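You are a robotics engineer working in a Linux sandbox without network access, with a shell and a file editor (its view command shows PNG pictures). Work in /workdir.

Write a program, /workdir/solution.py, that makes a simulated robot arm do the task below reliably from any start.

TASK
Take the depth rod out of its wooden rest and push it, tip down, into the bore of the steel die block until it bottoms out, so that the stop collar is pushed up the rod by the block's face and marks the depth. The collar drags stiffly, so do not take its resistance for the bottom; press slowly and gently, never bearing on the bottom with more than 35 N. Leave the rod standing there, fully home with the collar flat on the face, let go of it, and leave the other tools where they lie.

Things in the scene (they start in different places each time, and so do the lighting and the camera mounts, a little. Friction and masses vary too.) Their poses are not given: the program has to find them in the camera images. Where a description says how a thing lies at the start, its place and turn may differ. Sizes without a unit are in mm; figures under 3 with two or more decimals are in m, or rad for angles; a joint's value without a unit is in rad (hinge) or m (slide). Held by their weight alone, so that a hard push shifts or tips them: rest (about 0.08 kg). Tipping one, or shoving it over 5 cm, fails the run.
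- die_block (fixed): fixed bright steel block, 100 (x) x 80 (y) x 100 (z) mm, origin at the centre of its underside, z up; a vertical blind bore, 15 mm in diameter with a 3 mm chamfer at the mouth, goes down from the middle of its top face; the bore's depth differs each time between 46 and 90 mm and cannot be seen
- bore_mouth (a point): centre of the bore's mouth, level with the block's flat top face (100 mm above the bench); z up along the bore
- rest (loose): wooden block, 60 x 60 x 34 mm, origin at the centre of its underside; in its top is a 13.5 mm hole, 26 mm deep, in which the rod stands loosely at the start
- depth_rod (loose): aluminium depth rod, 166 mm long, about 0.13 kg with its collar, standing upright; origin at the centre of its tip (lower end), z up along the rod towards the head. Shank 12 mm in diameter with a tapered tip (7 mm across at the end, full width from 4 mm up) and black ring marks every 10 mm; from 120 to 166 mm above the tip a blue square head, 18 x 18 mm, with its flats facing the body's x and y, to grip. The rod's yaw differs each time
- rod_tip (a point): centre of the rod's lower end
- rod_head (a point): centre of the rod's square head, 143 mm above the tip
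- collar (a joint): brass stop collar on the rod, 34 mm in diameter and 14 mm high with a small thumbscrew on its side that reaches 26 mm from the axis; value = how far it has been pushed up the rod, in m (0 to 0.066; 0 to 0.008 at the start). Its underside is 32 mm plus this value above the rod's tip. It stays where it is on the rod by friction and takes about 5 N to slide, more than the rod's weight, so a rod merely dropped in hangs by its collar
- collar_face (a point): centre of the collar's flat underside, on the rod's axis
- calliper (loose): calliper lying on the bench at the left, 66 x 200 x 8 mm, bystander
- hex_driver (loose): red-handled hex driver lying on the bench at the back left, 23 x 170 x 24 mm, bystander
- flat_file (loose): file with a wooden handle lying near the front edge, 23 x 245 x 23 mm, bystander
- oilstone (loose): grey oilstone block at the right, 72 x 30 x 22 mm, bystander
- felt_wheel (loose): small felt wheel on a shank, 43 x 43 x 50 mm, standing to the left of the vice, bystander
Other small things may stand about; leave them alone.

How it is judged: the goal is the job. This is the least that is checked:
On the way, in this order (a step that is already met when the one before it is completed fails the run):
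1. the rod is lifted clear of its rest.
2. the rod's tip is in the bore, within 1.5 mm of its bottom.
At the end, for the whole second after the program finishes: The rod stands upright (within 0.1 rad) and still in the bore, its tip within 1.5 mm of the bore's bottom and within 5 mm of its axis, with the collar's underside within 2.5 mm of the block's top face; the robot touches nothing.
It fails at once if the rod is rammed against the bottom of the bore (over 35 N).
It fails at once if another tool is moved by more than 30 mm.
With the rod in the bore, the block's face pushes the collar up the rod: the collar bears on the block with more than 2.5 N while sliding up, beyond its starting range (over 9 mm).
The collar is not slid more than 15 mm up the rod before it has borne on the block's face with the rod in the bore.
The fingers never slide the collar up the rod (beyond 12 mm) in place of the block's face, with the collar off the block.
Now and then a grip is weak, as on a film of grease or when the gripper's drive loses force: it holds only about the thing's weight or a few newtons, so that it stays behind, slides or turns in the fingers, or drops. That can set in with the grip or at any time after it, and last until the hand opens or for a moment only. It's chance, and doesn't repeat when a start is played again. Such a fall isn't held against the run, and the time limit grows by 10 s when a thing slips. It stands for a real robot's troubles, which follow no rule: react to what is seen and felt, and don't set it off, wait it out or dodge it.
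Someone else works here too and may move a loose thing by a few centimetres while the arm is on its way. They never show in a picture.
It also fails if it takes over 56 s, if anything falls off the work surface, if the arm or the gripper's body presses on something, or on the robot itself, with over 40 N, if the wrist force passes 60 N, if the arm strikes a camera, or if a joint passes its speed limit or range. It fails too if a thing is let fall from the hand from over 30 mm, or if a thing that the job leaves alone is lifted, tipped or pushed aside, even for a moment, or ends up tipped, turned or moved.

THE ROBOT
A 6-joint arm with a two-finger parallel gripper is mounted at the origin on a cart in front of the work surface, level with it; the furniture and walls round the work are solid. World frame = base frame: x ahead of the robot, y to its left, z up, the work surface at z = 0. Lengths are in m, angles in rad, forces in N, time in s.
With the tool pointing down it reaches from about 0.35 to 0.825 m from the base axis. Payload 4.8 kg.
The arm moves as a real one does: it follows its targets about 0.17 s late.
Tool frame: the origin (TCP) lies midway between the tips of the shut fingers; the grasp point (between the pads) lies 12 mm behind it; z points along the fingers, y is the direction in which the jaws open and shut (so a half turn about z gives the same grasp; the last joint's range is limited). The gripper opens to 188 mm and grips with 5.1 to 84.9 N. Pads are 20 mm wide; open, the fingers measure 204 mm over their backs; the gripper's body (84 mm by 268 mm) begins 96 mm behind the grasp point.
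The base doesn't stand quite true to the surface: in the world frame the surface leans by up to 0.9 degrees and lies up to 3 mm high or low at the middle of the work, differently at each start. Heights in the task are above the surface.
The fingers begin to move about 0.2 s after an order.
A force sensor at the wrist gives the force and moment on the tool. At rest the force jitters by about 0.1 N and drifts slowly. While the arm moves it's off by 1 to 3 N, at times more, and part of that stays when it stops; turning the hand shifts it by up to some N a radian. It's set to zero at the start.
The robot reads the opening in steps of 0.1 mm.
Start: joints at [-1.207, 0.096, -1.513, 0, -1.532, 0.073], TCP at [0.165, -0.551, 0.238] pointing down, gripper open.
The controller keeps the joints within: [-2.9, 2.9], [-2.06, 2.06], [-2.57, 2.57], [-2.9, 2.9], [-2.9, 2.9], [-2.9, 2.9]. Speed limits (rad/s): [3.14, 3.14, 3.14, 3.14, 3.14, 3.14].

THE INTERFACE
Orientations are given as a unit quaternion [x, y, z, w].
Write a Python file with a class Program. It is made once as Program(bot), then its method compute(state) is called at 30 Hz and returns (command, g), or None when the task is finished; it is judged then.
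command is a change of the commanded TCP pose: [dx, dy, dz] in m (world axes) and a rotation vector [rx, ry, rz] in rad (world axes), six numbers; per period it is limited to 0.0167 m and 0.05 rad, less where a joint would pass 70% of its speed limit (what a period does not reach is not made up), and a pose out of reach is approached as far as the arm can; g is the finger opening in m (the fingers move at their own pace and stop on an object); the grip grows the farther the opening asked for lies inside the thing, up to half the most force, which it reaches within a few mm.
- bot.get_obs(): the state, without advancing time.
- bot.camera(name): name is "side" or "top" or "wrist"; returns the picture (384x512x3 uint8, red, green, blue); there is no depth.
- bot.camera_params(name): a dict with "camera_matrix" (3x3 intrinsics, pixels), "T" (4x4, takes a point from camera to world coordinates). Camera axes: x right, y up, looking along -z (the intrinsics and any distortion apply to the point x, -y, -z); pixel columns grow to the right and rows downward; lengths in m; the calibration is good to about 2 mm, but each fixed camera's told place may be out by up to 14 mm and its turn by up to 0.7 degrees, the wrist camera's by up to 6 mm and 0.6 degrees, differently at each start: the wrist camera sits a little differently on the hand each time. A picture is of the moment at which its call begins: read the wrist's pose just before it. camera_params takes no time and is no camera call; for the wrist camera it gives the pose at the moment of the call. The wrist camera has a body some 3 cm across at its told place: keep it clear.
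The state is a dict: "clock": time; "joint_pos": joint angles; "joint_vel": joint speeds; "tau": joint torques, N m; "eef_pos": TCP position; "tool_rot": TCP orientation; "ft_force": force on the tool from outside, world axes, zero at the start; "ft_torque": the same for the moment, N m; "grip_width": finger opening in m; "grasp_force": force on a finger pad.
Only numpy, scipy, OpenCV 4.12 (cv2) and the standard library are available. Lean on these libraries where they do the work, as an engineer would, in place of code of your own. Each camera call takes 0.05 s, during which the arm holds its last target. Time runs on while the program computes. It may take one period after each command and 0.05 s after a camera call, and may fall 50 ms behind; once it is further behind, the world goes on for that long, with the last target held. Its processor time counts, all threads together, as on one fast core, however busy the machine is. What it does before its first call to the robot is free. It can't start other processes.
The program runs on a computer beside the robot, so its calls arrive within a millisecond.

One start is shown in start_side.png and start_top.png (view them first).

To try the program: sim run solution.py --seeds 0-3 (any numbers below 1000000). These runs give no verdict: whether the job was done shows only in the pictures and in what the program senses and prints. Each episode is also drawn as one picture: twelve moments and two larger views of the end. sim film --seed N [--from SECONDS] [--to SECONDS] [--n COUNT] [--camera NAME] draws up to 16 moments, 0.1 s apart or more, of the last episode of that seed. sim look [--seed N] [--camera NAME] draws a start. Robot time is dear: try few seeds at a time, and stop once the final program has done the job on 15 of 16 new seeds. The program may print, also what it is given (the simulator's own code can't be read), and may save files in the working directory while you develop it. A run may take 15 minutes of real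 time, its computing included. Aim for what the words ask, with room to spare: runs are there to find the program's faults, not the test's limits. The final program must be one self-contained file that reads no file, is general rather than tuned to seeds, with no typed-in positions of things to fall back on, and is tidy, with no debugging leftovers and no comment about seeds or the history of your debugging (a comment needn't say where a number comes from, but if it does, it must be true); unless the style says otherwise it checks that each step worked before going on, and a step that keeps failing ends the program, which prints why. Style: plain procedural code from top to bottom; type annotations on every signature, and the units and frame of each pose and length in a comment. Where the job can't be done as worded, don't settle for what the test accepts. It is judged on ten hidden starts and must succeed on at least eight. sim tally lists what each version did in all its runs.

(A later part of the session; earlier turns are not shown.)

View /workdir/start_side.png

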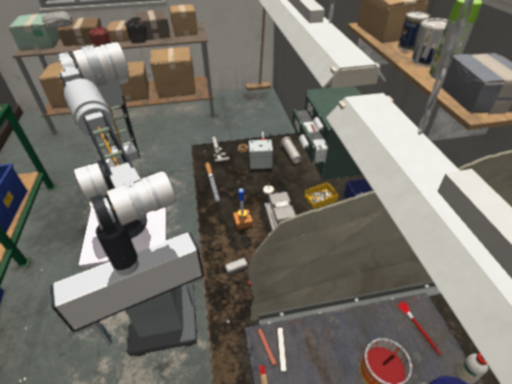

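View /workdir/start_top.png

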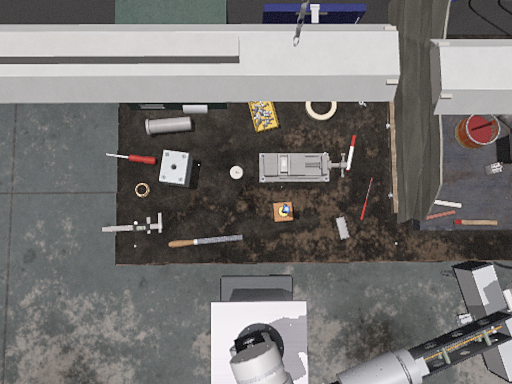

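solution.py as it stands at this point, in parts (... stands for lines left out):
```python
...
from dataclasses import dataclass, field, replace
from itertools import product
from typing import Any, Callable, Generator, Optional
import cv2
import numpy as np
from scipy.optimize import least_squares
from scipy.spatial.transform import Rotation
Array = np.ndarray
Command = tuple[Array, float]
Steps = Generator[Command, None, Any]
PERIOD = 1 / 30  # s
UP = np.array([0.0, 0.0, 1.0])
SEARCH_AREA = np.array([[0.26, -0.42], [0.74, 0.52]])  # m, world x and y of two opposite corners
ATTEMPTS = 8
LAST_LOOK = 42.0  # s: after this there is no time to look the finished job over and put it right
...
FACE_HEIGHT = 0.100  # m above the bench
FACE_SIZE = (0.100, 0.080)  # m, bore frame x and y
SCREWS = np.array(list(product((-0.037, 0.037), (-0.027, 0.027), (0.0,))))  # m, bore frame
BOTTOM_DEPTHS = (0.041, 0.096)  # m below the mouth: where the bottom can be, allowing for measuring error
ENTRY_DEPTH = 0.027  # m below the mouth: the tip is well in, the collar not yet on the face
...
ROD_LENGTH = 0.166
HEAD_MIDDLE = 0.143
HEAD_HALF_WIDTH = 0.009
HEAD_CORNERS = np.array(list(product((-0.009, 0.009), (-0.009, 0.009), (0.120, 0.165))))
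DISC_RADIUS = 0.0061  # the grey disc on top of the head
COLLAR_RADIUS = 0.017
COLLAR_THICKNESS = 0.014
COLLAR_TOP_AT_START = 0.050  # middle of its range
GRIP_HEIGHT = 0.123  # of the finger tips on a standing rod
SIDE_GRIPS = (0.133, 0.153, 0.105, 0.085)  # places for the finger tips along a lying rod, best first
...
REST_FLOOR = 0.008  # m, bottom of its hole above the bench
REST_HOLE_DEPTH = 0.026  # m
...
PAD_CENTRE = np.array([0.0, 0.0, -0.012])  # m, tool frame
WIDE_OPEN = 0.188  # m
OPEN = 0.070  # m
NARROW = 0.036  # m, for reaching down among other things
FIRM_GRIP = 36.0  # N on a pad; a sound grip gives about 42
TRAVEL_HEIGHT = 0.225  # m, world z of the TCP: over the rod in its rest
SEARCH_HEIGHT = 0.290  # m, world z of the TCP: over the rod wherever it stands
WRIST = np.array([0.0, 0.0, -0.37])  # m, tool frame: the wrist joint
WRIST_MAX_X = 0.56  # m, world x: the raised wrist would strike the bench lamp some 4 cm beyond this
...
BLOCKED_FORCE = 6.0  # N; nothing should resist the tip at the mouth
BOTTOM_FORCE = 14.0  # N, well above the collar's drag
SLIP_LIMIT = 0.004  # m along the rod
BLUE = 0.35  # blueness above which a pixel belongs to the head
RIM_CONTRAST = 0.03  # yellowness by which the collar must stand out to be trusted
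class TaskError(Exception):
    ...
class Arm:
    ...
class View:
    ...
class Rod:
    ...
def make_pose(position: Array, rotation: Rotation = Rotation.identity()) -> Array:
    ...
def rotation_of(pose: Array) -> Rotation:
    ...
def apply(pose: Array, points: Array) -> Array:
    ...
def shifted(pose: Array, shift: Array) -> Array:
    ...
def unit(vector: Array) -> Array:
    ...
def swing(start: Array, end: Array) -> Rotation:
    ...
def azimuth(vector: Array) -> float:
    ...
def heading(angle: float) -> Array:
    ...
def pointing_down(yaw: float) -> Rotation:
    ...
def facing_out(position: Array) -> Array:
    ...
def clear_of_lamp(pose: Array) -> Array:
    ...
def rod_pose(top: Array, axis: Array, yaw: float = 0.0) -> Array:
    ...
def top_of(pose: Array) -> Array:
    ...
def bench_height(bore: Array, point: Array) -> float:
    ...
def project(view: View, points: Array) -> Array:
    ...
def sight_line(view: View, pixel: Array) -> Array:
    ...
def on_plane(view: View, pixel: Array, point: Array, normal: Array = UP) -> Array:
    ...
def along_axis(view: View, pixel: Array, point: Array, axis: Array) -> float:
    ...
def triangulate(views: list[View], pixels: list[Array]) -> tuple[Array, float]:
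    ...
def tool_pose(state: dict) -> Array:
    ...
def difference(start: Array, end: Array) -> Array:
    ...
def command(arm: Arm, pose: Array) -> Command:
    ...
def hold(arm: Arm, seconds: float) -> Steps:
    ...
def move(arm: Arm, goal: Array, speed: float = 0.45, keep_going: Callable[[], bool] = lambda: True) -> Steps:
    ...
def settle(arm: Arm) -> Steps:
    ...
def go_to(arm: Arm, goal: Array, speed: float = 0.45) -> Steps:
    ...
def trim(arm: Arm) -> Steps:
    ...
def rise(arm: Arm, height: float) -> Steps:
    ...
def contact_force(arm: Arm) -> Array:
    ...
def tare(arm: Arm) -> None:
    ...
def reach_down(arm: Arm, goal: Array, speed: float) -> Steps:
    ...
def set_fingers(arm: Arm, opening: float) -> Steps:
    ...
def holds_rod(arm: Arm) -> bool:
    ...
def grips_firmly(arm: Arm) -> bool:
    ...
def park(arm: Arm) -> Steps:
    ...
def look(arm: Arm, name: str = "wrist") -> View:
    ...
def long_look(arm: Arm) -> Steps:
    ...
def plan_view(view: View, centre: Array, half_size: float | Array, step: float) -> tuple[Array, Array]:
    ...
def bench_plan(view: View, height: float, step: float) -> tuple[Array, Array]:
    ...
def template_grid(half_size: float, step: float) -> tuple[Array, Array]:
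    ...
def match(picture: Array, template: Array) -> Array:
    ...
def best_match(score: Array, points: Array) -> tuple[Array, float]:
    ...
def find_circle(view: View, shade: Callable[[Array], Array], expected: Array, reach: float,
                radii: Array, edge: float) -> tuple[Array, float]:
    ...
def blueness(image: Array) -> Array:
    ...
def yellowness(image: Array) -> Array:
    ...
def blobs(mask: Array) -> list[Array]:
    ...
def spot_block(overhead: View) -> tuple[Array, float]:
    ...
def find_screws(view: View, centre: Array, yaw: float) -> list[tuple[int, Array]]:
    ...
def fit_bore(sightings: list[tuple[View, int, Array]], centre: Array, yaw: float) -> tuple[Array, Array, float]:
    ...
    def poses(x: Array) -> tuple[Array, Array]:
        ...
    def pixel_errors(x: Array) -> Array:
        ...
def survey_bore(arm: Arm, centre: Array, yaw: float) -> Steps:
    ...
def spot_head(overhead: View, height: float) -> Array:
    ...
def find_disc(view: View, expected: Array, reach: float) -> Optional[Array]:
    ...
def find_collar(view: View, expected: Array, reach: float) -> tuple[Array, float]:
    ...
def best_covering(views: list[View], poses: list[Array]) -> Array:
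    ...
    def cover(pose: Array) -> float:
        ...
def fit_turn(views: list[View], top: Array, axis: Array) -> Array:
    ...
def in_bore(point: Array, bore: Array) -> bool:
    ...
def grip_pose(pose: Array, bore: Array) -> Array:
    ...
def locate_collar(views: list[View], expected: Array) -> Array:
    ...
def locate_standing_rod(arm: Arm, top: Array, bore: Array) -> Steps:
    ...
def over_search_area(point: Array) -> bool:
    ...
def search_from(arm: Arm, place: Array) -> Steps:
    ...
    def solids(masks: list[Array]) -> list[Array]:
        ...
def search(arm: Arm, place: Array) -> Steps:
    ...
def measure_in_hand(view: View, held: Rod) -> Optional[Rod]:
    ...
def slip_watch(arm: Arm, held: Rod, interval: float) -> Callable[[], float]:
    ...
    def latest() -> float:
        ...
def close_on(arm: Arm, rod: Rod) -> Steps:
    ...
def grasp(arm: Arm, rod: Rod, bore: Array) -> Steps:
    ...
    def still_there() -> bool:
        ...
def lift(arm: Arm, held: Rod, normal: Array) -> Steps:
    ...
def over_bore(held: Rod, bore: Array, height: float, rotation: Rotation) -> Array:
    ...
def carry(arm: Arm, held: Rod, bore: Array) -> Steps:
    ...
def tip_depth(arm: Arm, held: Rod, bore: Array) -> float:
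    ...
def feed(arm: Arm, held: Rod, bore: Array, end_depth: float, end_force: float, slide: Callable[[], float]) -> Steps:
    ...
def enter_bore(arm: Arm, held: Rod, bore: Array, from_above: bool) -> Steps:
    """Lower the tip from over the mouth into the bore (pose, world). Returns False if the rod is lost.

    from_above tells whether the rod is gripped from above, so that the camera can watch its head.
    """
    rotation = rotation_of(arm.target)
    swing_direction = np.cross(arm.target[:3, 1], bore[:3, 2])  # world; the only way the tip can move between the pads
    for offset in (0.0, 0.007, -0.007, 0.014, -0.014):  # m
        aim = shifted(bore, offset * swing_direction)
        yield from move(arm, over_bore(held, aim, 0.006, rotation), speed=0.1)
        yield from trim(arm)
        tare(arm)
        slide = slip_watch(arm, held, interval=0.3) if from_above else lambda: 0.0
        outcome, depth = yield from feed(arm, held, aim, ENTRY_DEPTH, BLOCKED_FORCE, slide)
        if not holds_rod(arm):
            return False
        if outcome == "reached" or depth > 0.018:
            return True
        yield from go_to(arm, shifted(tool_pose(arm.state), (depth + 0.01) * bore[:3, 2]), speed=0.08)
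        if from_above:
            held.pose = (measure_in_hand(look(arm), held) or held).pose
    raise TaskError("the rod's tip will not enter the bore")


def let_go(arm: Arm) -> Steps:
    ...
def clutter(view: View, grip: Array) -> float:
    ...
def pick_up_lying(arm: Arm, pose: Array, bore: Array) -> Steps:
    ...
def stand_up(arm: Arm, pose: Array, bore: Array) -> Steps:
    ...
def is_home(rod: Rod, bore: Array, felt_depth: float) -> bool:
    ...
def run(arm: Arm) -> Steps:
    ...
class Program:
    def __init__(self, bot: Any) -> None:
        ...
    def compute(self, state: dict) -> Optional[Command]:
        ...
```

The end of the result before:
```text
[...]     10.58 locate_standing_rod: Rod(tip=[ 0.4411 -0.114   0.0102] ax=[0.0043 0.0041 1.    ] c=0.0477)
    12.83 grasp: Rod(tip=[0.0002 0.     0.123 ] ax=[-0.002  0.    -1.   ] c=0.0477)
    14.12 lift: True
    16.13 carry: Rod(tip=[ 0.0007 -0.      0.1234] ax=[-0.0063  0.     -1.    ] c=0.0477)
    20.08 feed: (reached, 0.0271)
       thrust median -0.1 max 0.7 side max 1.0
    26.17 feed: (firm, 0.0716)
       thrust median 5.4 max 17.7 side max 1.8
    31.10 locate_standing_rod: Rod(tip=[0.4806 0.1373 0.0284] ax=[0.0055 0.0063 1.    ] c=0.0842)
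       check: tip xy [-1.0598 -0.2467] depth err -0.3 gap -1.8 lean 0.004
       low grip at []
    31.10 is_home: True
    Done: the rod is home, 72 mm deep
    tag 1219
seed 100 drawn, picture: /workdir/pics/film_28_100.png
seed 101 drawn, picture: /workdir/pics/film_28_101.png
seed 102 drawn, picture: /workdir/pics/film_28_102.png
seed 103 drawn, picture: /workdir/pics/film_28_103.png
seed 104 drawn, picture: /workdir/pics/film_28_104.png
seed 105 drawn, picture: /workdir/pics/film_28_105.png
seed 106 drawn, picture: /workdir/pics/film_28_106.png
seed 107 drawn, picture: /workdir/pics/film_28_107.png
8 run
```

```bash
cd /workdir; cat > inj.py <<'E'

_g=grasp;_c=carry;_k=[0,0]
def grasp(arm,rod,bore):
    _k[0]+=1
    if _k[0]==1: rod=Rod(shifted(rod.pose,np.array([.02,.03,0])),rod.collar_top); 
    return (yield from _g(arm,rod,bore))
def carry(arm,held,bore):
    h=yield from _c(arm,held,bore)
    if h is not None: h.pose=make_pose(PAD_CENTRE,Rotation.from_euler('y',0.11))@make_pose(-PAD_CENTRE)@h.pose
    return h
E
cat solution.py hooks.py inj.py > dbg.py; sim run dbg.py --seeds 108
cat > inj2.py <<'E'

_l=locate_standing_rod;_k=[0,0]
def locate_standing_rod(arm,top,bore):
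    _k[0]+=1
    r=yield from _l(arm,top+(np.array([.035,-.035,0]) if _k[0]==1 else 0),bore)
    return None if _k[0] in (1,3) else r
E
cat solution.py hooks.py inj2.py > dbg.py; sim run dbg.py --seeds 21
```

```text
seed 108: ran (36.99 s, 0.17 s of it while the program computed)
  peaks (forces smoothed over 0.04 s; joint_speed as a share of its limit): {'wrist_N': 12.3, 'joint_speed': 0.4}
  printed:
    0.00 spot_head: [ 0.4591 -0.1077  0.174 ]
    6.58 survey_bore: P([0.4745 0.1252 0.1038] z=[-0.0118 -0.0046  0.9999])
    10.73 locate_standing_rod: Rod(tip=[ 0.4662 -0.1021  0.0104] ax=[-0.0136 -0.005   0.9999] c=0.0463)
    11.49 grasp: None
    Trying again: the head could not be gripped
    15.11 locate_standing_rod: Rod(tip=[ 0.4663 -0.1019  0.0104] ax=[-0.0135 -0.0055  0.9999] c=0.0459)
    17.32 grasp: Rod(tip=[-0.0007 -0.      0.1229] ax=[ 0.0004 -0.     -1.    ] c=0.0459)
    18.66 lift: True
    20.61 carry: Rod(tip=[-0.0004 -0.      0.123 ] ax=[-0.0021  0.     -1.    ] c=0.0459)
    23.21 feed: (firm, 0.0058)
       thrust median 3.5 max 14.0 side max 1.0
    25.99 feed: (firm, -0.0002)
       thrust median 5.8 max 11.1 side max 1.7
    29.01 feed: (firm, -0.0000)
       thrust median 5.3 max 11.6 side max 0.8
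    31.91 feed: (firm, -0.0001)
       thrust median 3.4 max 13.0 side max 1.5
    35.04 feed: (firm, -0.0003)
       thrust median 4.9 max 14.8 side max 0.8
    Stopped: the rod's tip will not enter the bore
    tag 1973
seed 108 drawn, picture: /workdir/pics/film_29_108.png
1 run
seed 21: ran (43.4 s, 0.4 s of it while the program computed)
  peaks (forces smoothed over 0.04 s; joint_speed as a share of its limit): {'wrist_N': 14.72, 'joint_speed': 0.45}
  printed:
    0.00 spot_head: [0.4518 0.0332 0.174 ]
    7.05 survey_bore: P([0.6132 0.2374 0.0999] z=[0.0103 0.0059 0.9999])
    11.13 locate_standing_rod: Rod(tip=[0.4447 0.0226 0.0107] ax=[0.004 0.006 1.   ] c=0.0501)
    Trying again: the rod is not standing where it was expected
    13.40 search_from: P([0.446  0.0232 0.0206] z=[0. 0. 1.])
    16.18 locate_standing_rod: Rod(tip=[0.4442 0.0228 0.0115] ax=[0.0099 0.0068 0.9999] c=0.0472)
    18.56 grasp: Rod(tip=[-0.02    0.      0.1195] ax=[ 0.1487 -0.     -0.9889] c=0.0472)
    19.89 lift: True
    22.01 carry: Rod(tip=[-0.0201 -0.      0.1198] ax=[ 0.1488 -0.     -0.9889] c=0.0472)
    26.09 feed: (reached, 0.0274)
       thrust median -0.1 max 0.4 side max 0.6
    31.93 feed: (firm, 0.0698)
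       thrust median 5.2 max 17.1 side max 1.6
    36.92 locate_standing_rod: Rod(tip=[0.6114 0.2368 0.0265] ax=[0.0115 0.0062 0.9999] c=0.0845)
    Trying again: the rod is not standing where it was expected
    39.18 search_from: P([0.6135 0.2387 0.0364] z=[0. 0. 1.])
    41.93 locate_standing_rod: Rod(tip=[0.6118 0.2369 0.0286] ax=[0.0116 0.0062 0.9999] c=0.0851)
       check: tip xy [0.55   0.3427] depth err -1.5 gap -0.2 lean 0.001
       low grip at []
    41.93 is_home: True
    Done: the rod is home, 70 mm deep
    tag 9306
seed 21 drawn, picture: /workdir/pics/film_30_21.png
1 run
```

```bash
cd /workdir; python - <<'E'
s=open('solution.py').read()
a="    for offset in (0.0, 0.007, -0.007, 0.014, -0.014):  # m\n"
assert a in s
s=s.replace(a,"""    offsets = (0.0, 0.006, -0.006, 0.012, -0.012)  # m
    if from_above:  # a miss is followed by a fresh measurement, so the centre gets a second try
        offsets = (0.0, *offsets)
    for offset in offsets:
""")
open('solution.py','w').write(s)
E
cat solution.py hooks.py inj.py > dbg.py; sim run dbg.py --seeds 108; awk 'length>120{print FILENAME": "FNR": "length}' solution.py; sed -n '/finding the rod/,$p' solution.py
```

```text
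seed 108: ran (38.97 s, 0.3 s of it while the program computed)
  peaks (forces smoothed over 0.04 s; joint_speed as a share of its limit): {'wrist_N': 14.53, 'joint_speed': 0.4}
  printed:
    0.00 spot_head: [ 0.4591 -0.1077  0.174 ]
    6.58 survey_bore: P([0.4745 0.1252 0.1038] z=[-0.0118 -0.0046  0.9999])
    10.73 locate_standing_rod: Rod(tip=[ 0.4662 -0.1021  0.0104] ax=[-0.0136 -0.005   0.9999] c=0.0463)
    11.48 grasp: None
    Trying again: the head could not be gripped
    15.10 locate_standing_rod: Rod(tip=[ 0.4664 -0.1019  0.0104] ax=[-0.0138 -0.0055  0.9999] c=0.0460)
    17.32 grasp: Rod(tip=[-0.0007  0.      0.1229] ax=[ 0.0005  0.     -1.    ] c=0.0460)
    18.66 lift: True
    20.61 carry: Rod(tip=[-0.0004  0.      0.123 ] ax=[-0.002 -0.    -1.   ] c=0.0460)
    23.21 feed: (firm, 0.0058)
       thrust median 3.4 max 14.0 side max 1.0
    27.09 feed: (reached, 0.0272)
       thrust median 0.4 max 1.1 side max 0.9
    32.71 feed: (firm, 0.0685)
       thrust median 5.7 max 17.4 side max 1.5
    37.54 locate_standing_rod: Rod(tip=[0.4765 0.1258 0.0344] ax=[-0.0152 -0.0077  0.9999] c=0.0824)
       check: tip xy [-1.0679 -0.4189] depth err -0.8 gap -1.0 lean 0.005
       low grip at []
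    37.54 is_home: True
    Done: the rod is home, 69 mm deep
    tag 1973
seed 108 drawn, picture: /workdir/pics/film_31_108.png
1 run
solution.py: 722: 121
solution.py: 754: 123
solution.py: 947: 121
# ---------------------------------------------------------------- finding the rod

def spot_head(overhead: View, height: float) -> Array:
    """Rough place (m, world) of the rod's head if it is at this world height: blue, with brass close by."""
    picture, points = bench_plan(overhead, height, 0.003)
    blue = cv2.GaussianBlur(np.clip(blueness(picture) - 0.2, 0, 0.3), (0, 0), 2.0)
    brass = cv2.dilate(cv2.GaussianBlur(yellowness(picture), (0, 0), 1.5), np.ones((21, 21), np.uint8))
    head, score = best_match(blue * (1 + 20 * brass), points)
    if score < 0.02:
        raise TaskError("the rod is not to be seen from above")
    return head


def find_disc(view: View, expected: Array, reach: float) -> Optional[Array]:
    """Pixel of the grey disc on top of the head, sought within reach (m) of the expected world point."""
    radii = DISC_RADIUS * np.array([0.84, 1.0, 1.15])  # it looks smaller or larger if lower or higher than expected
    pixel, contrast = find_circle(view, lambda picture: -blueness(picture), expected, reach, radii, edge=0.001)
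    return pixel if contrast > 0.16 else None


def find_collar(view: View, expected: Array, reach: float) -> tuple[Array, float]:
    """Pixel of the middle of the collar's top within reach (m) of the expected world point, and its rim's contrast."""
    return find_circle(view, yellowness, expected, reach, np.array([COLLAR_RADIUS]), edge=0.0014)


def best_covering(views: list[View], poses: list[Array]) -> Array:
    """Of several rod poses (world), the one whose head best covers the blue in the pictures."""
    gains = [np.clip(blueness(view.image), 0, 0.45) - 0.25 for view in views]

    def cover(pose: Array) -> float:
        total = 0.0
        for view, gain in zip(views, gains):
            outline = cv2.convexHull(np.rint(project(view, apply(pose, HEAD_CORNERS)) * 16).astype(np.int32))
            mask = cv2.fillConvexPoly(np.zeros(gain.shape, np.uint8), outline, 255, cv2.LINE_AA, shift=4)
            total += cv2.sumElems(cv2.multiply(gain, mask, dtype=cv2.CV_32F))[0]
        return total

    return max(poses, key=cover)


def fit_turn(views: list[View], top: Array, axis: Array) -> Array:
    """Rod pose with this top (m) and axis, all world, and the flats of its head turned as in the pictures."""
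    return best_covering(views, [rod_pose(top, axis, yaw) for yaw in np.linspace(0, np.pi / 2, 45, endpoint=False)])


def in_bore(point: Array, bore: Array) -> bool:
    """Whether a world point (m) on a standing rod puts it in the bore (pose, world)."""
    return bool(np.linalg.norm(apply(np.linalg.inv(bore), point)[:2]) < 0.02)


def grip_pose(pose: Array, bore: Array) -> Array:
    """Tool pose for gripping a standing rod by two flats; all poses in the world.

    If the bore is near the lamp the hand leans back between the pads, so that over the bore the wrist stays clear.
    """
    placed = in_bore(pose[:3, 3], bore)
    facing = heading(0.0 if placed else azimuth(pose[:3, 3]))
    grip = max((pose @ make_pose(GRIP_HEIGHT * UP, pointing_down(k * np.pi / 2)) for k in range(4)),
               key=lambda candidate: candidate[:3, 0] @ facing)
    lever = np.linalg.norm(WRIST) * (grip[0, 0] if placed else 1.0)  # m of world x per rad of lean
    lean = max(bore[0, 3] - WRIST_MAX_X, 0.0) / lever
    return grip @ make_pose(PAD_CENTRE, Rotation.from_euler("y", lean)) @ make_pose(-PAD_CENTRE)


def locate_collar(views: list[View], expected: Array) -> Array:
    """Middle of the collar's top (m, world) near the expected point, from two views.

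    If glare spoils one view, the other is used with the expected height; if it spoils both, the expected point stands.
    """
    pixels, contrasts = zip(*[find_collar(view, expected, reach=0.017) for view in views])
    if min(contrasts) > RIM_CONTRAST:
        collar, error = triangulate(views, list(pixels))
        if error < 1.5 and abs(collar[2] - expected[2]) < 0.015:
            return collar
    best = int(np.argmax(contrasts))
    return on_plane(views[best], pixels[best], expected) if contrasts[best] > RIM_CONTRAST else expected


def locate_standing_rod(arm: Arm, top: Array, bore: Array) -> Steps:
    """Measure the rod from two sides, given roughly the top of its head (m, world), and stop above it.

    Returns the rod (world), or None if it is not standing still thereabouts.
    """
    normal = bore[:3, 2]
    yield from rise(arm, top[2] + 0.03)
    yield from go_to(arm, clear_of_lamp(facing_out(top + 0.045 * UP) @ make_pose(np.array([-0.045, -0.075, 0.0]))))
    views = [(yield from long_look(arm))]
    discs = [find_disc(views[0], top, reach=0.08)]
    if discs[0] is None:
        return None
    rough_top = on_plane(views[0], discs[0], top)
    yield from go_to(arm, shifted(grip_pose(fit_turn(views, rough_top, normal), bore), 0.07 * UP))
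    views.append((yield from long_look(arm)))
    discs.append(find_disc(views[1], rough_top, reach=0.04))
    if discs[1] is None:
        return None
    top, error = triangulate(views, discs)
    if error > 2.0 or abs(top[2] - rough_top[2]) > 0.02:
        return None
    span = (top - bore[:3, 3]) @ normal - COLLAR_THICKNESS if in_bore(top, bore) else ROD_LENGTH - COLLAR_TOP_AT_START
    collar = locate_collar(views, top - span * normal)
    return Rod(fit_turn(views, top, unit(top - collar)), ROD_LENGTH - np.linalg.norm(top - collar))


def over_search_area(point: Array) -> bool:
    """Whether a world point (m) is in the part of the bench where the rod can be."""
    return bool(np.all((SEARCH_AREA[0] < point[:2]) & (point[:2] < SEARCH_AREA[1])) and -0.02 < point[2] < 0.28)


def search_from(arm: Arm, place: Array) -> Steps:
    """Look for the rod in any attitude, from high above a world point (m). Returns its rough pose (world), or None."""
    station = facing_out(np.array([max(place[0], 0.36), np.clip(place[1], -0.2, 0.4), SEARCH_HEIGHT]))
    views = []
    for offset in (0.06, -0.06):  # m, tool y
        yield from go_to(arm, clear_of_lamp(station @ make_pose(np.array([0.0, offset, 0.0]))))
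        views.append(look(arm))

    def solids(masks: list[Array]) -> list[Array]:
        found = [triangulate(views, list(pixels)) for pixels in product(*map(blobs, masks))]
        return [point for point, error in found if error < 4.0 and over_search_area(point)]

    heads = solids([blueness(view.image) > BLUE for view in views])
    collars = solids([yellowness(cv2.blur(view.image, (3, 3))) > 0.045 for view in views])
    poses = [rod_pose(head + (ROD_LENGTH - HEAD_MIDDLE) * unit(head - collar), unit(head - collar))
             for head, collar in product(heads, collars) if 0.04 < np.linalg.norm(head - collar) < 0.135]
    poses += [rod_pose(head + (ROD_LENGTH - HEAD_MIDDLE) * UP, UP) for head in heads if head[2] > HEAD_MIDDLE - 0.01]
    return best_covering(views, poses) if poses else None


def search(arm: Arm, place: Array) -> Steps:
    """Rough pose (world) of a rod that has gone missing near a world point (m)."""
    yield from rise(arm, SEARCH_HEIGHT)
    pose = yield from search_from(arm, place)
    if pose is None:
        yield from park(arm)
        yield from settle(arm)
        pose = yield from search_from(arm, spot_head(look(arm, "top"), FACE_HEIGHT))
    if pose is None:
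        raise TaskError("the rod could not be found again")
    return pose


def measure_in_hand(view: View, held: Rod) -> Optional[Rod]:
    """The held rod (tool frame), corrected for any sliding and swinging between the pads; None if not seen."""
    pose = view.tool @ held.pose
    top, axis, jaws = top_of(pose), pose[:3, 2], view.tool[:3, 1]
    disc = find_disc(view, top, reach=0.03)
    if disc is None:
        return None
    pivot = top + axis * ((apply(view.tool, PAD_CENTRE) - top) @ axis)
    for _ in range(3):
        collar = pivot + axis * (along_axis(view, disc, pivot, axis) - ROD_LENGTH + held.collar_top)
        pixel, contrast = find_collar(view, collar, reach=0.025)
        if contrast < RIM_CONTRAST:
            break
        axis = pivot - on_plane(view, pixel, collar, axis)
        axis = unit(axis - jaws * (axis @ jaws))
    top = pivot + axis * along_axis(view, disc, pivot, axis)
    return Rod(np.linalg.inv(view.tool) @ rod_pose(top, axis), held.collar_top)


def slip_watch(arm: Arm, held: Rod, interval: float) -> Callable[[], float]:
    """A function giving the rod's slide (m) towards the wrist from its held pose; it looks once per interval (s)."""
    slide, due = 0.0, 0.0

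    def latest() -> float:
        nonlocal slide, due
        if arm.state["clock"] >= due:
            due, view = arm.state["clock"] + interval, look(arm)
            pose = view.tool @ held.pose
            disc = find_disc(view, top_of(pose) + slide * pose[:3, 2], reach=0.015)
            if disc is not None:
                slide = along_axis(view, disc, top_of(pose), pose[:3, 2])
        return slide

    return latest


# ---------------------------------------------------------------- picking up and carrying

def close_on(arm: Arm, rod: Rod) -> Steps:
    """Close the fingers on the rod (world). Returns it in the tool frame, or None if the grip is not sound."""
    yield from set_fingers(arm, 0.0)
    if not grips_firmly(arm):
        return None
    # The pads bring the rod into the tool's x-z plane and leave its place and lean in that plane as they were.
    pose = np.linalg.inv(tool_pose(arm.state)) @ rod.pose
    return Rod(rod_pose(top_of(pose) * [1, 0, 1], unit(pose[:3, 2] * [1, 0, 1])), rod.collar_top)


def grasp(arm: Arm, rod: Rod, bore: Array) -> Steps:
    """Grip the standing rod from just above it; rod and bore in the world. Returns it in the tool frame, or None."""
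    goal, top = grip_pose(rod.pose, bore), top_of(rod.pose)

    def still_there() -> bool:
        view = look(arm)
        disc = find_disc(view, top, reach=0.01)
        return disc is not None and np.linalg.norm(on_plane(view, disc, top) - top) < 0.003

    yield from move(arm, shifted(goal, 0.055 * rod.pose[:3, 2]), speed=0.1)
    if not (still_there() and (yield from reach_down(arm, goal, speed=0.09)) and still_there()):
        return None
    tare(arm)
    held = yield from close_on(arm, rod)
    return None if held is None else measure_in_hand(look(arm), held)


def lift(arm: Arm, held: Rod, normal: Array) -> Steps:
    """Draw the rod out of the rest along the bench's normal (world). If the grip fails, set it back and return False."""
    start = arm.target
    slide = slip_watch(arm, held, interval=0.15)
    clear = shifted(start, (REST_HOLE_DEPTH + 0.01) * normal)
    if (yield from move(arm, clear, 0.07, lambda: grips_firmly(arm) and slide() > -SLIP_LIMIT)):
        return holds_rod(arm)
    yield from settle(arm)
    raised = (arm.target[:3, 3] - start[:3, 3]) @ normal + slide()  # m, of the tip
    if holds_rod(arm) and raised > REST_HOLE_DEPTH - 0.003:
        return True
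    if holds_rod(arm) and raised > 0.002:
        yield from reach_down(arm, shifted(arm.target, (0.001 - raised) * normal), speed=0.04)
    return False


def over_bore(held: Rod, bore: Array, height: float, rotation: Rotation) -> Array:
    """Tool pose (world), turned least from a world orientation, that holds the rod in line with the bore.

    The tip is at the given height (m) over the mouth.
    """
    rotation = swing(rotation.apply(held.pose[:3, 2]), bore[:3, 2]) * rotation
    return make_pose(apply(bore, height * UP) - rotation.apply(held.pose[:3, 3]), rotation)


def carry(arm: Arm, held: Rod, bore: Array) -> Steps:
    """Bring the upright rod over the bore (pose, world). Returns it as now held (tool frame), or None if it is lost."""
    clearance = 0.035  # m between the tip and the face
    rotation = pointing_down(0.0)
    climb = over_bore(held, bore, clearance, rotation)[2, 3] - arm.target[2, 3]
    if not (yield from move(arm, shifted(arm.target, climb * UP), 0.22, lambda: holds_rod(arm))):
        return None
    held = measure_in_hand(look(arm), held)
    if held is None or not (yield from move(arm, over_bore(held, bore, clearance, rotation), 0.4, lambda: holds_rod(arm))):
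        return None
    yield from settle(arm)
    return measure_in_hand(look(arm), held) if holds_rod(arm) else None


# ---------------------------------------------------------------- feeding the rod down the bore

def tip_depth(arm: Arm, held: Rod, bore: Array) -> float:
    """Depth (m) of the held rod's tip below the mouth of the bore (pose, world)."""
    return float(-(np.linalg.inv(bore) @ tool_pose(arm.state) @ held.pose)[2, 3])


def feed(arm: Arm, held: Rod, bore: Array, end_depth: float, end_force: float, slide: Callable[[], float]) -> Steps:
    """Feed the rod down the bore (pose, world), giving way to side forces and slowing as the thrust builds up.

    Ends when the tip has "reached" end_depth (m), stands "firm" against end_force (N), or the rod has "slipped".
    Returns that word and the tip's depth (m).
    """
    normal = bore[:3, 2]
    clock = firm_since = arm.state["clock"]
    firm_depth, deadline = tip_depth(arm, held, bore), clock + 20.0
    while arm.state["clock"] < deadline:
        slip = slide()
        depth = tip_depth(arm, held, bore) - slip
        elapsed, clock = np.clip(arm.state["clock"] - clock, PERIOD, 0.1), arm.state["clock"]
        thrust = contact_force(arm) @ normal
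        side = contact_force(arm) - thrust * normal
        if slip > SLIP_LIMIT or not holds_rod(arm):
            return "slipped", depth
        if depth > end_depth:
            return "reached", depth
        if thrust < end_force or depth + slip > firm_depth + 0.0004:
            firm_since, firm_depth = clock, depth + slip
        elif clock > firm_since + 0.6:
            return "firm", depth
        top_speed = np.interp(depth, [0.003, 0.007, 0.025, 0.033], [0.012, 0.018, 0.018, 0.008])  # m/s
        velocity = -normal * top_speed * np.clip((end_force + 3.0 - thrust) / 8.0, -1.0, 1.0)
        if np.linalg.norm(side) > 2.0:
            velocity += 0.0006 * (side - 2.0 * unit(side))
        elif depth < ENTRY_DEPTH:
            error = bore[:3, 3] - apply(tool_pose(arm.state), held.pose[:3, 3])
            velocity += np.clip(1.5 * (error - normal * (error @ normal)), -0.002, 0.002)
        yield command(arm, shifted(arm.target, elapsed * velocity))
    raise TaskError("the rod neither goes on down the bore nor stands firm")


def enter_bore(arm: Arm, held: Rod, bore: Array, from_above: bool) -> Steps:
    """Lower the tip from over the mouth into the bore (pose, world). Returns False if the rod is lost.

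    from_above tells whether the rod is gripped from above, so that the camera can watch its head.
    """
    rotation = rotation_of(arm.target)
    swing_direction = np.cross(arm.target[:3, 1], bore[:3, 2])  # world; the only way the tip can move between the pads
    offsets = (0.0, 0.006, -0.006, 0.012, -0.012)  # m
    if from_above:  # a miss is followed by a fresh measurement, so the centre gets a second try
        offsets = (0.0, *offsets)
    for offset in offsets:
        aim = shifted(bore, offset * swing_direction)
        yield from move(arm, over_bore(held, aim, 0.006, rotation), speed=0.1)
        yield from trim(arm)
        tare(arm)
        slide = slip_watch(arm, held, interval=0.3) if from_above else lambda: 0.0
        outcome, depth = yield from feed(arm, held, aim, ENTRY_DEPTH, BLOCKED_FORCE, slide)
        if not holds_rod(arm):
            return False
        if outcome == "reached" or depth > 0.018:
            return True
        yield from go_to(arm, shifted(tool_pose(arm.state), (depth + 0.01) * bore[:3, 2]), speed=0.08)
        if from_above:
            held.pose = (measure_in_hand(look(arm), held) or held).pose
    raise TaskError("the rod's tip will not enter the bore")


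def let_go(arm: Arm) -> Steps:
    """Stop pushing and ease the fingers open, so that the rod is not left rocking."""
    yield from move(arm, tool_pose(arm.state))
    if holds_rod(arm):
        for opening in arm.state["grip_width"] + np.linspace(-0.003, 0.002, 22):  # m
            arm.opening = opening
            yield from hold(arm, PERIOD)
    yield from set_fingers(arm, OPEN)


def clutter(view: View, grip: Array) -> float:
    """Share of bright pixels, things on the dark bench, where the fingers would land at a tool pose (world)."""
    across = np.linspace(0.016, 0.034, 7)  # m, tool y
    spots = np.array(list(product(np.linspace(-0.014, 0.014, 8), np.r_[across, -across], (-0.005,))))  # m, tool frame
    pixels = project(view, apply(grip, spots)).astype(np.float32)
    return float(np.mean(cv2.remap(view.image, pixels[None], None, cv2.INTER_LINEAR).max(axis=2) > 160))


def pick_up_lying(arm: Arm, pose: Array, bore: Array) -> Steps:
    """Grip the lying rod from above; its pose and the bore's in the world. Returns it in the tool frame, or None."""
    head, collar = apply(pose, np.outer([HEAD_MIDDLE, COLLAR_TOP_AT_START - COLLAR_THICKNESS / 2], UP))
    bench = bench_height(bore, head)
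    if head[2] < bench + 0.022 and collar[2] < bench + 0.034:  # flat on the bench, which fixes both heights
        head[2], collar[2] = bench + HEAD_HALF_WIDTH + 0.0015, bench + COLLAR_RADIUS
    axis = unit(head - collar)
    rod = Rod(rod_pose(head + (ROD_LENGTH - HEAD_MIDDLE) * axis, axis), COLLAR_TOP_AT_START)
    rotation = pointing_down(azimuth(axis if axis[:2] @ head[:2] > 0 else -axis))
    grips = [make_pose(apply(rod.pose, height * UP) - 0.007 * UP, rotation) for height in SIDE_GRIPS]
    yield from move(arm, clear_of_lamp(shifted(grips[0], (TRAVEL_HEIGHT - head[2]) * UP)))
    view = look(arm)
    arm.opening = NARROW
    for grip in sorted(grips, key=lambda candidate: round(clutter(view, candidate), 1)):
        yield from go_to(arm, shifted(grip, 0.04 * UP), speed=0.25)
        if (yield from reach_down(arm, grip, speed=0.04)):
            return (yield from close_on(arm, rod))
        yield from rise(arm, grip[2, 3] + 0.04)
    return None


def stand_up(arm: Arm, pose: Array, bore: Array) -> Steps:
    """Pick up the lying rod and leave it hanging in the bore; poses in the world. Returns whether it did."""
    held = yield from pick_up_lying(arm, pose, bore)
    if held is None:
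        yield from set_fingers(arm, NARROW)
        yield from rise(arm, FACE_HEIGHT)
        return False
    # Tip the hand level, with the wrist out to the left of the block, so that the rod hangs head up.
    head_at_camera = held.pose[0, 2] > 0
    pointing = azimuth(bore[:3, 3]) - 1.05  # rad, world azimuth of the level fingers
    hinge = np.cross(heading(pointing), UP)
    level = Rotation.from_rotvec(np.pi / 2 * hinge) * pointing_down(pointing + (0.0 if head_at_camera else np.pi))
    above = over_bore(held, bore, 0.035, level)
    raised = clear_of_lamp(shifted(arm.target, (TRAVEL_HEIGHT - arm.target[2, 3]) * UP))
    halfway = make_pose(np.r_[(above[:2, 3] + raised[:2, 3]) / 2, SEARCH_HEIGHT],
                        Rotation.from_rotvec(0.5 * hinge) * pointing_down(pointing + (0.5 if head_at_camera else 2.0)))
    for waypoint in (raised, clear_of_lamp(halfway), above):
        if not (yield from move(arm, waypoint, 0.35, lambda: holds_rod(arm))):
            break
    yield from settle(arm)
    entered = holds_rod(arm) and (yield from enter_bore(arm, held, bore, from_above=False))
    yield from set_fingers(arm, OPEN)
    yield from rise(arm, SEARCH_HEIGHT)
    yield from move(arm, clear_of_lamp(halfway))
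    return entered


def is_home(rod: Rod, bore: Array, felt_depth: float) -> bool:
    """Whether the rod (world) stands in the bore (pose, world) at the depth (m) felt, its collar on the face."""
    pose = np.linalg.inv(bore) @ rod.pose
    collar_gap = pose[2, 3] + rod.collar_top - COLLAR_THICKNESS
    return pose[2, 2] > np.cos(0.09) and pose[2, 3] + felt_depth < 0.003 and collar_gap < 0.0025


# ---------------------------------------------------------------- the job

def run(arm: Arm) -> Steps:
    arm.target = tool_pose(arm.state)
    overhead = look(arm, "top")
    centre, yaw = spot_block(overhead)
    top = spot_head(overhead, REST_FLOOR + ROD_LENGTH)  # m, world: where the top of the head is thought to be
    yield from park(arm)
    bore = yield from survey_bore(arm, centre, yaw)
    top += bore[:3, 3] - centre  # the top camera errs much the same way for both
    top[2] = bench_height(bore, top) + REST_FLOOR + ROD_LENGTH
    hanging_top = apply(bore, (ROD_LENGTH - COLLAR_TOP_AT_START + COLLAR_THICKNESS) * UP)  # m, world
    felt_depth = None  # m below the mouth, once the bottom has been felt
    lost, trouble = False, ""

    for _ in range(ATTEMPTS):
        if trouble:
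            print(f"Trying again: {trouble}")
        arm.opening = OPEN

        # Find the rod; if it has fallen over, stand it in the bore first.
        if lost:
            pose = yield from search(arm, top)
            top = top_of(pose)
            if pose[2, 2] < np.cos(0.4):
                if not (yield from stand_up(arm, pose, bore)):
                    trouble = "the fallen rod could not be stood in the bore"
                    continue
                top = hanging_top
        rod = yield from locate_standing_rod(arm, top, bore)
        lost = rod is None
        if lost:
            trouble = "the rod is not standing where it was expected"
            continue
        top = top_of(rod.pose)
        if felt_depth is not None and in_bore(top, bore) and is_home(rod, bore, felt_depth):
            print(f"Done: the rod is home, {felt_depth * 1000:.0f} mm deep")
            return

        # Grip it, and unless it is in the bore already, take it there.
        held = yield from grasp(arm, rod, bore)
        if held is None:
            yield from let_go(arm)
            trouble = "the head could not be gripped"
            continue
        if in_bore(top, bore):
            yield from move(arm, over_bore(held, bore, -tip_depth(arm, held, bore), rotation_of(arm.target)), speed=0.02)
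        else:
            if not (yield from lift(arm, held, bore[:3, 2])):
                yield from let_go(arm)
                trouble = "the rod was not held firmly on leaving its rest"
                continue
            held = yield from carry(arm, held, bore)
            if held is None:
                yield from let_go(arm)
                top, lost, trouble = arm.target[:3, 3], True, "the rod fell from the fingers on the way"
                continue
            if not (yield from enter_bore(arm, held, bore, from_above=True)):
                yield from let_go(arm)
                top, trouble = hanging_top, "the rod fell from the fingers at the bore"
                continue

        # Push it home and let go; the next round looks whether it stayed there.
        slide = slip_watch(arm, held, interval=0.25)
        outcome, depth = yield from feed(arm, held, bore, BOTTOM_DEPTHS[1], BOTTOM_FORCE, slide)
        yield from let_go(arm)
        top = apply(bore, (ROD_LENGTH - max(depth, ENTRY_DEPTH + 0.008)) * UP)
        felt_depth = depth if outcome == "firm" and depth > BOTTOM_DEPTHS[0] else None
        trouble = "" if felt_depth else "the rod slipped or stuck before the bottom was felt"
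        if felt_depth and arm.state["clock"] > LAST_LOOK:
            yield from rise(arm, top[2] + 0.02)
            print(f"Done: the bottom was felt {felt_depth * 1000:.0f} mm deep; no time to look again")
            return

    yield from rise(arm, TRAVEL_HEIGHT)
    raise TaskError(trouble or "the rod could not be confirmed home")


class Program:
    def __init__(self, bot: Any) -> None:
        cv2.setNumThreads(1)
        self.arm = Arm(bot)
        self.steps = run(self.arm)

    def compute(self, state: dict) -> Optional[Command]:
        self.arm.state = state
        try:
            return next(self.steps, None)
        except TaskError as error:
            print(f"Stopped: {error}")
            return None
```

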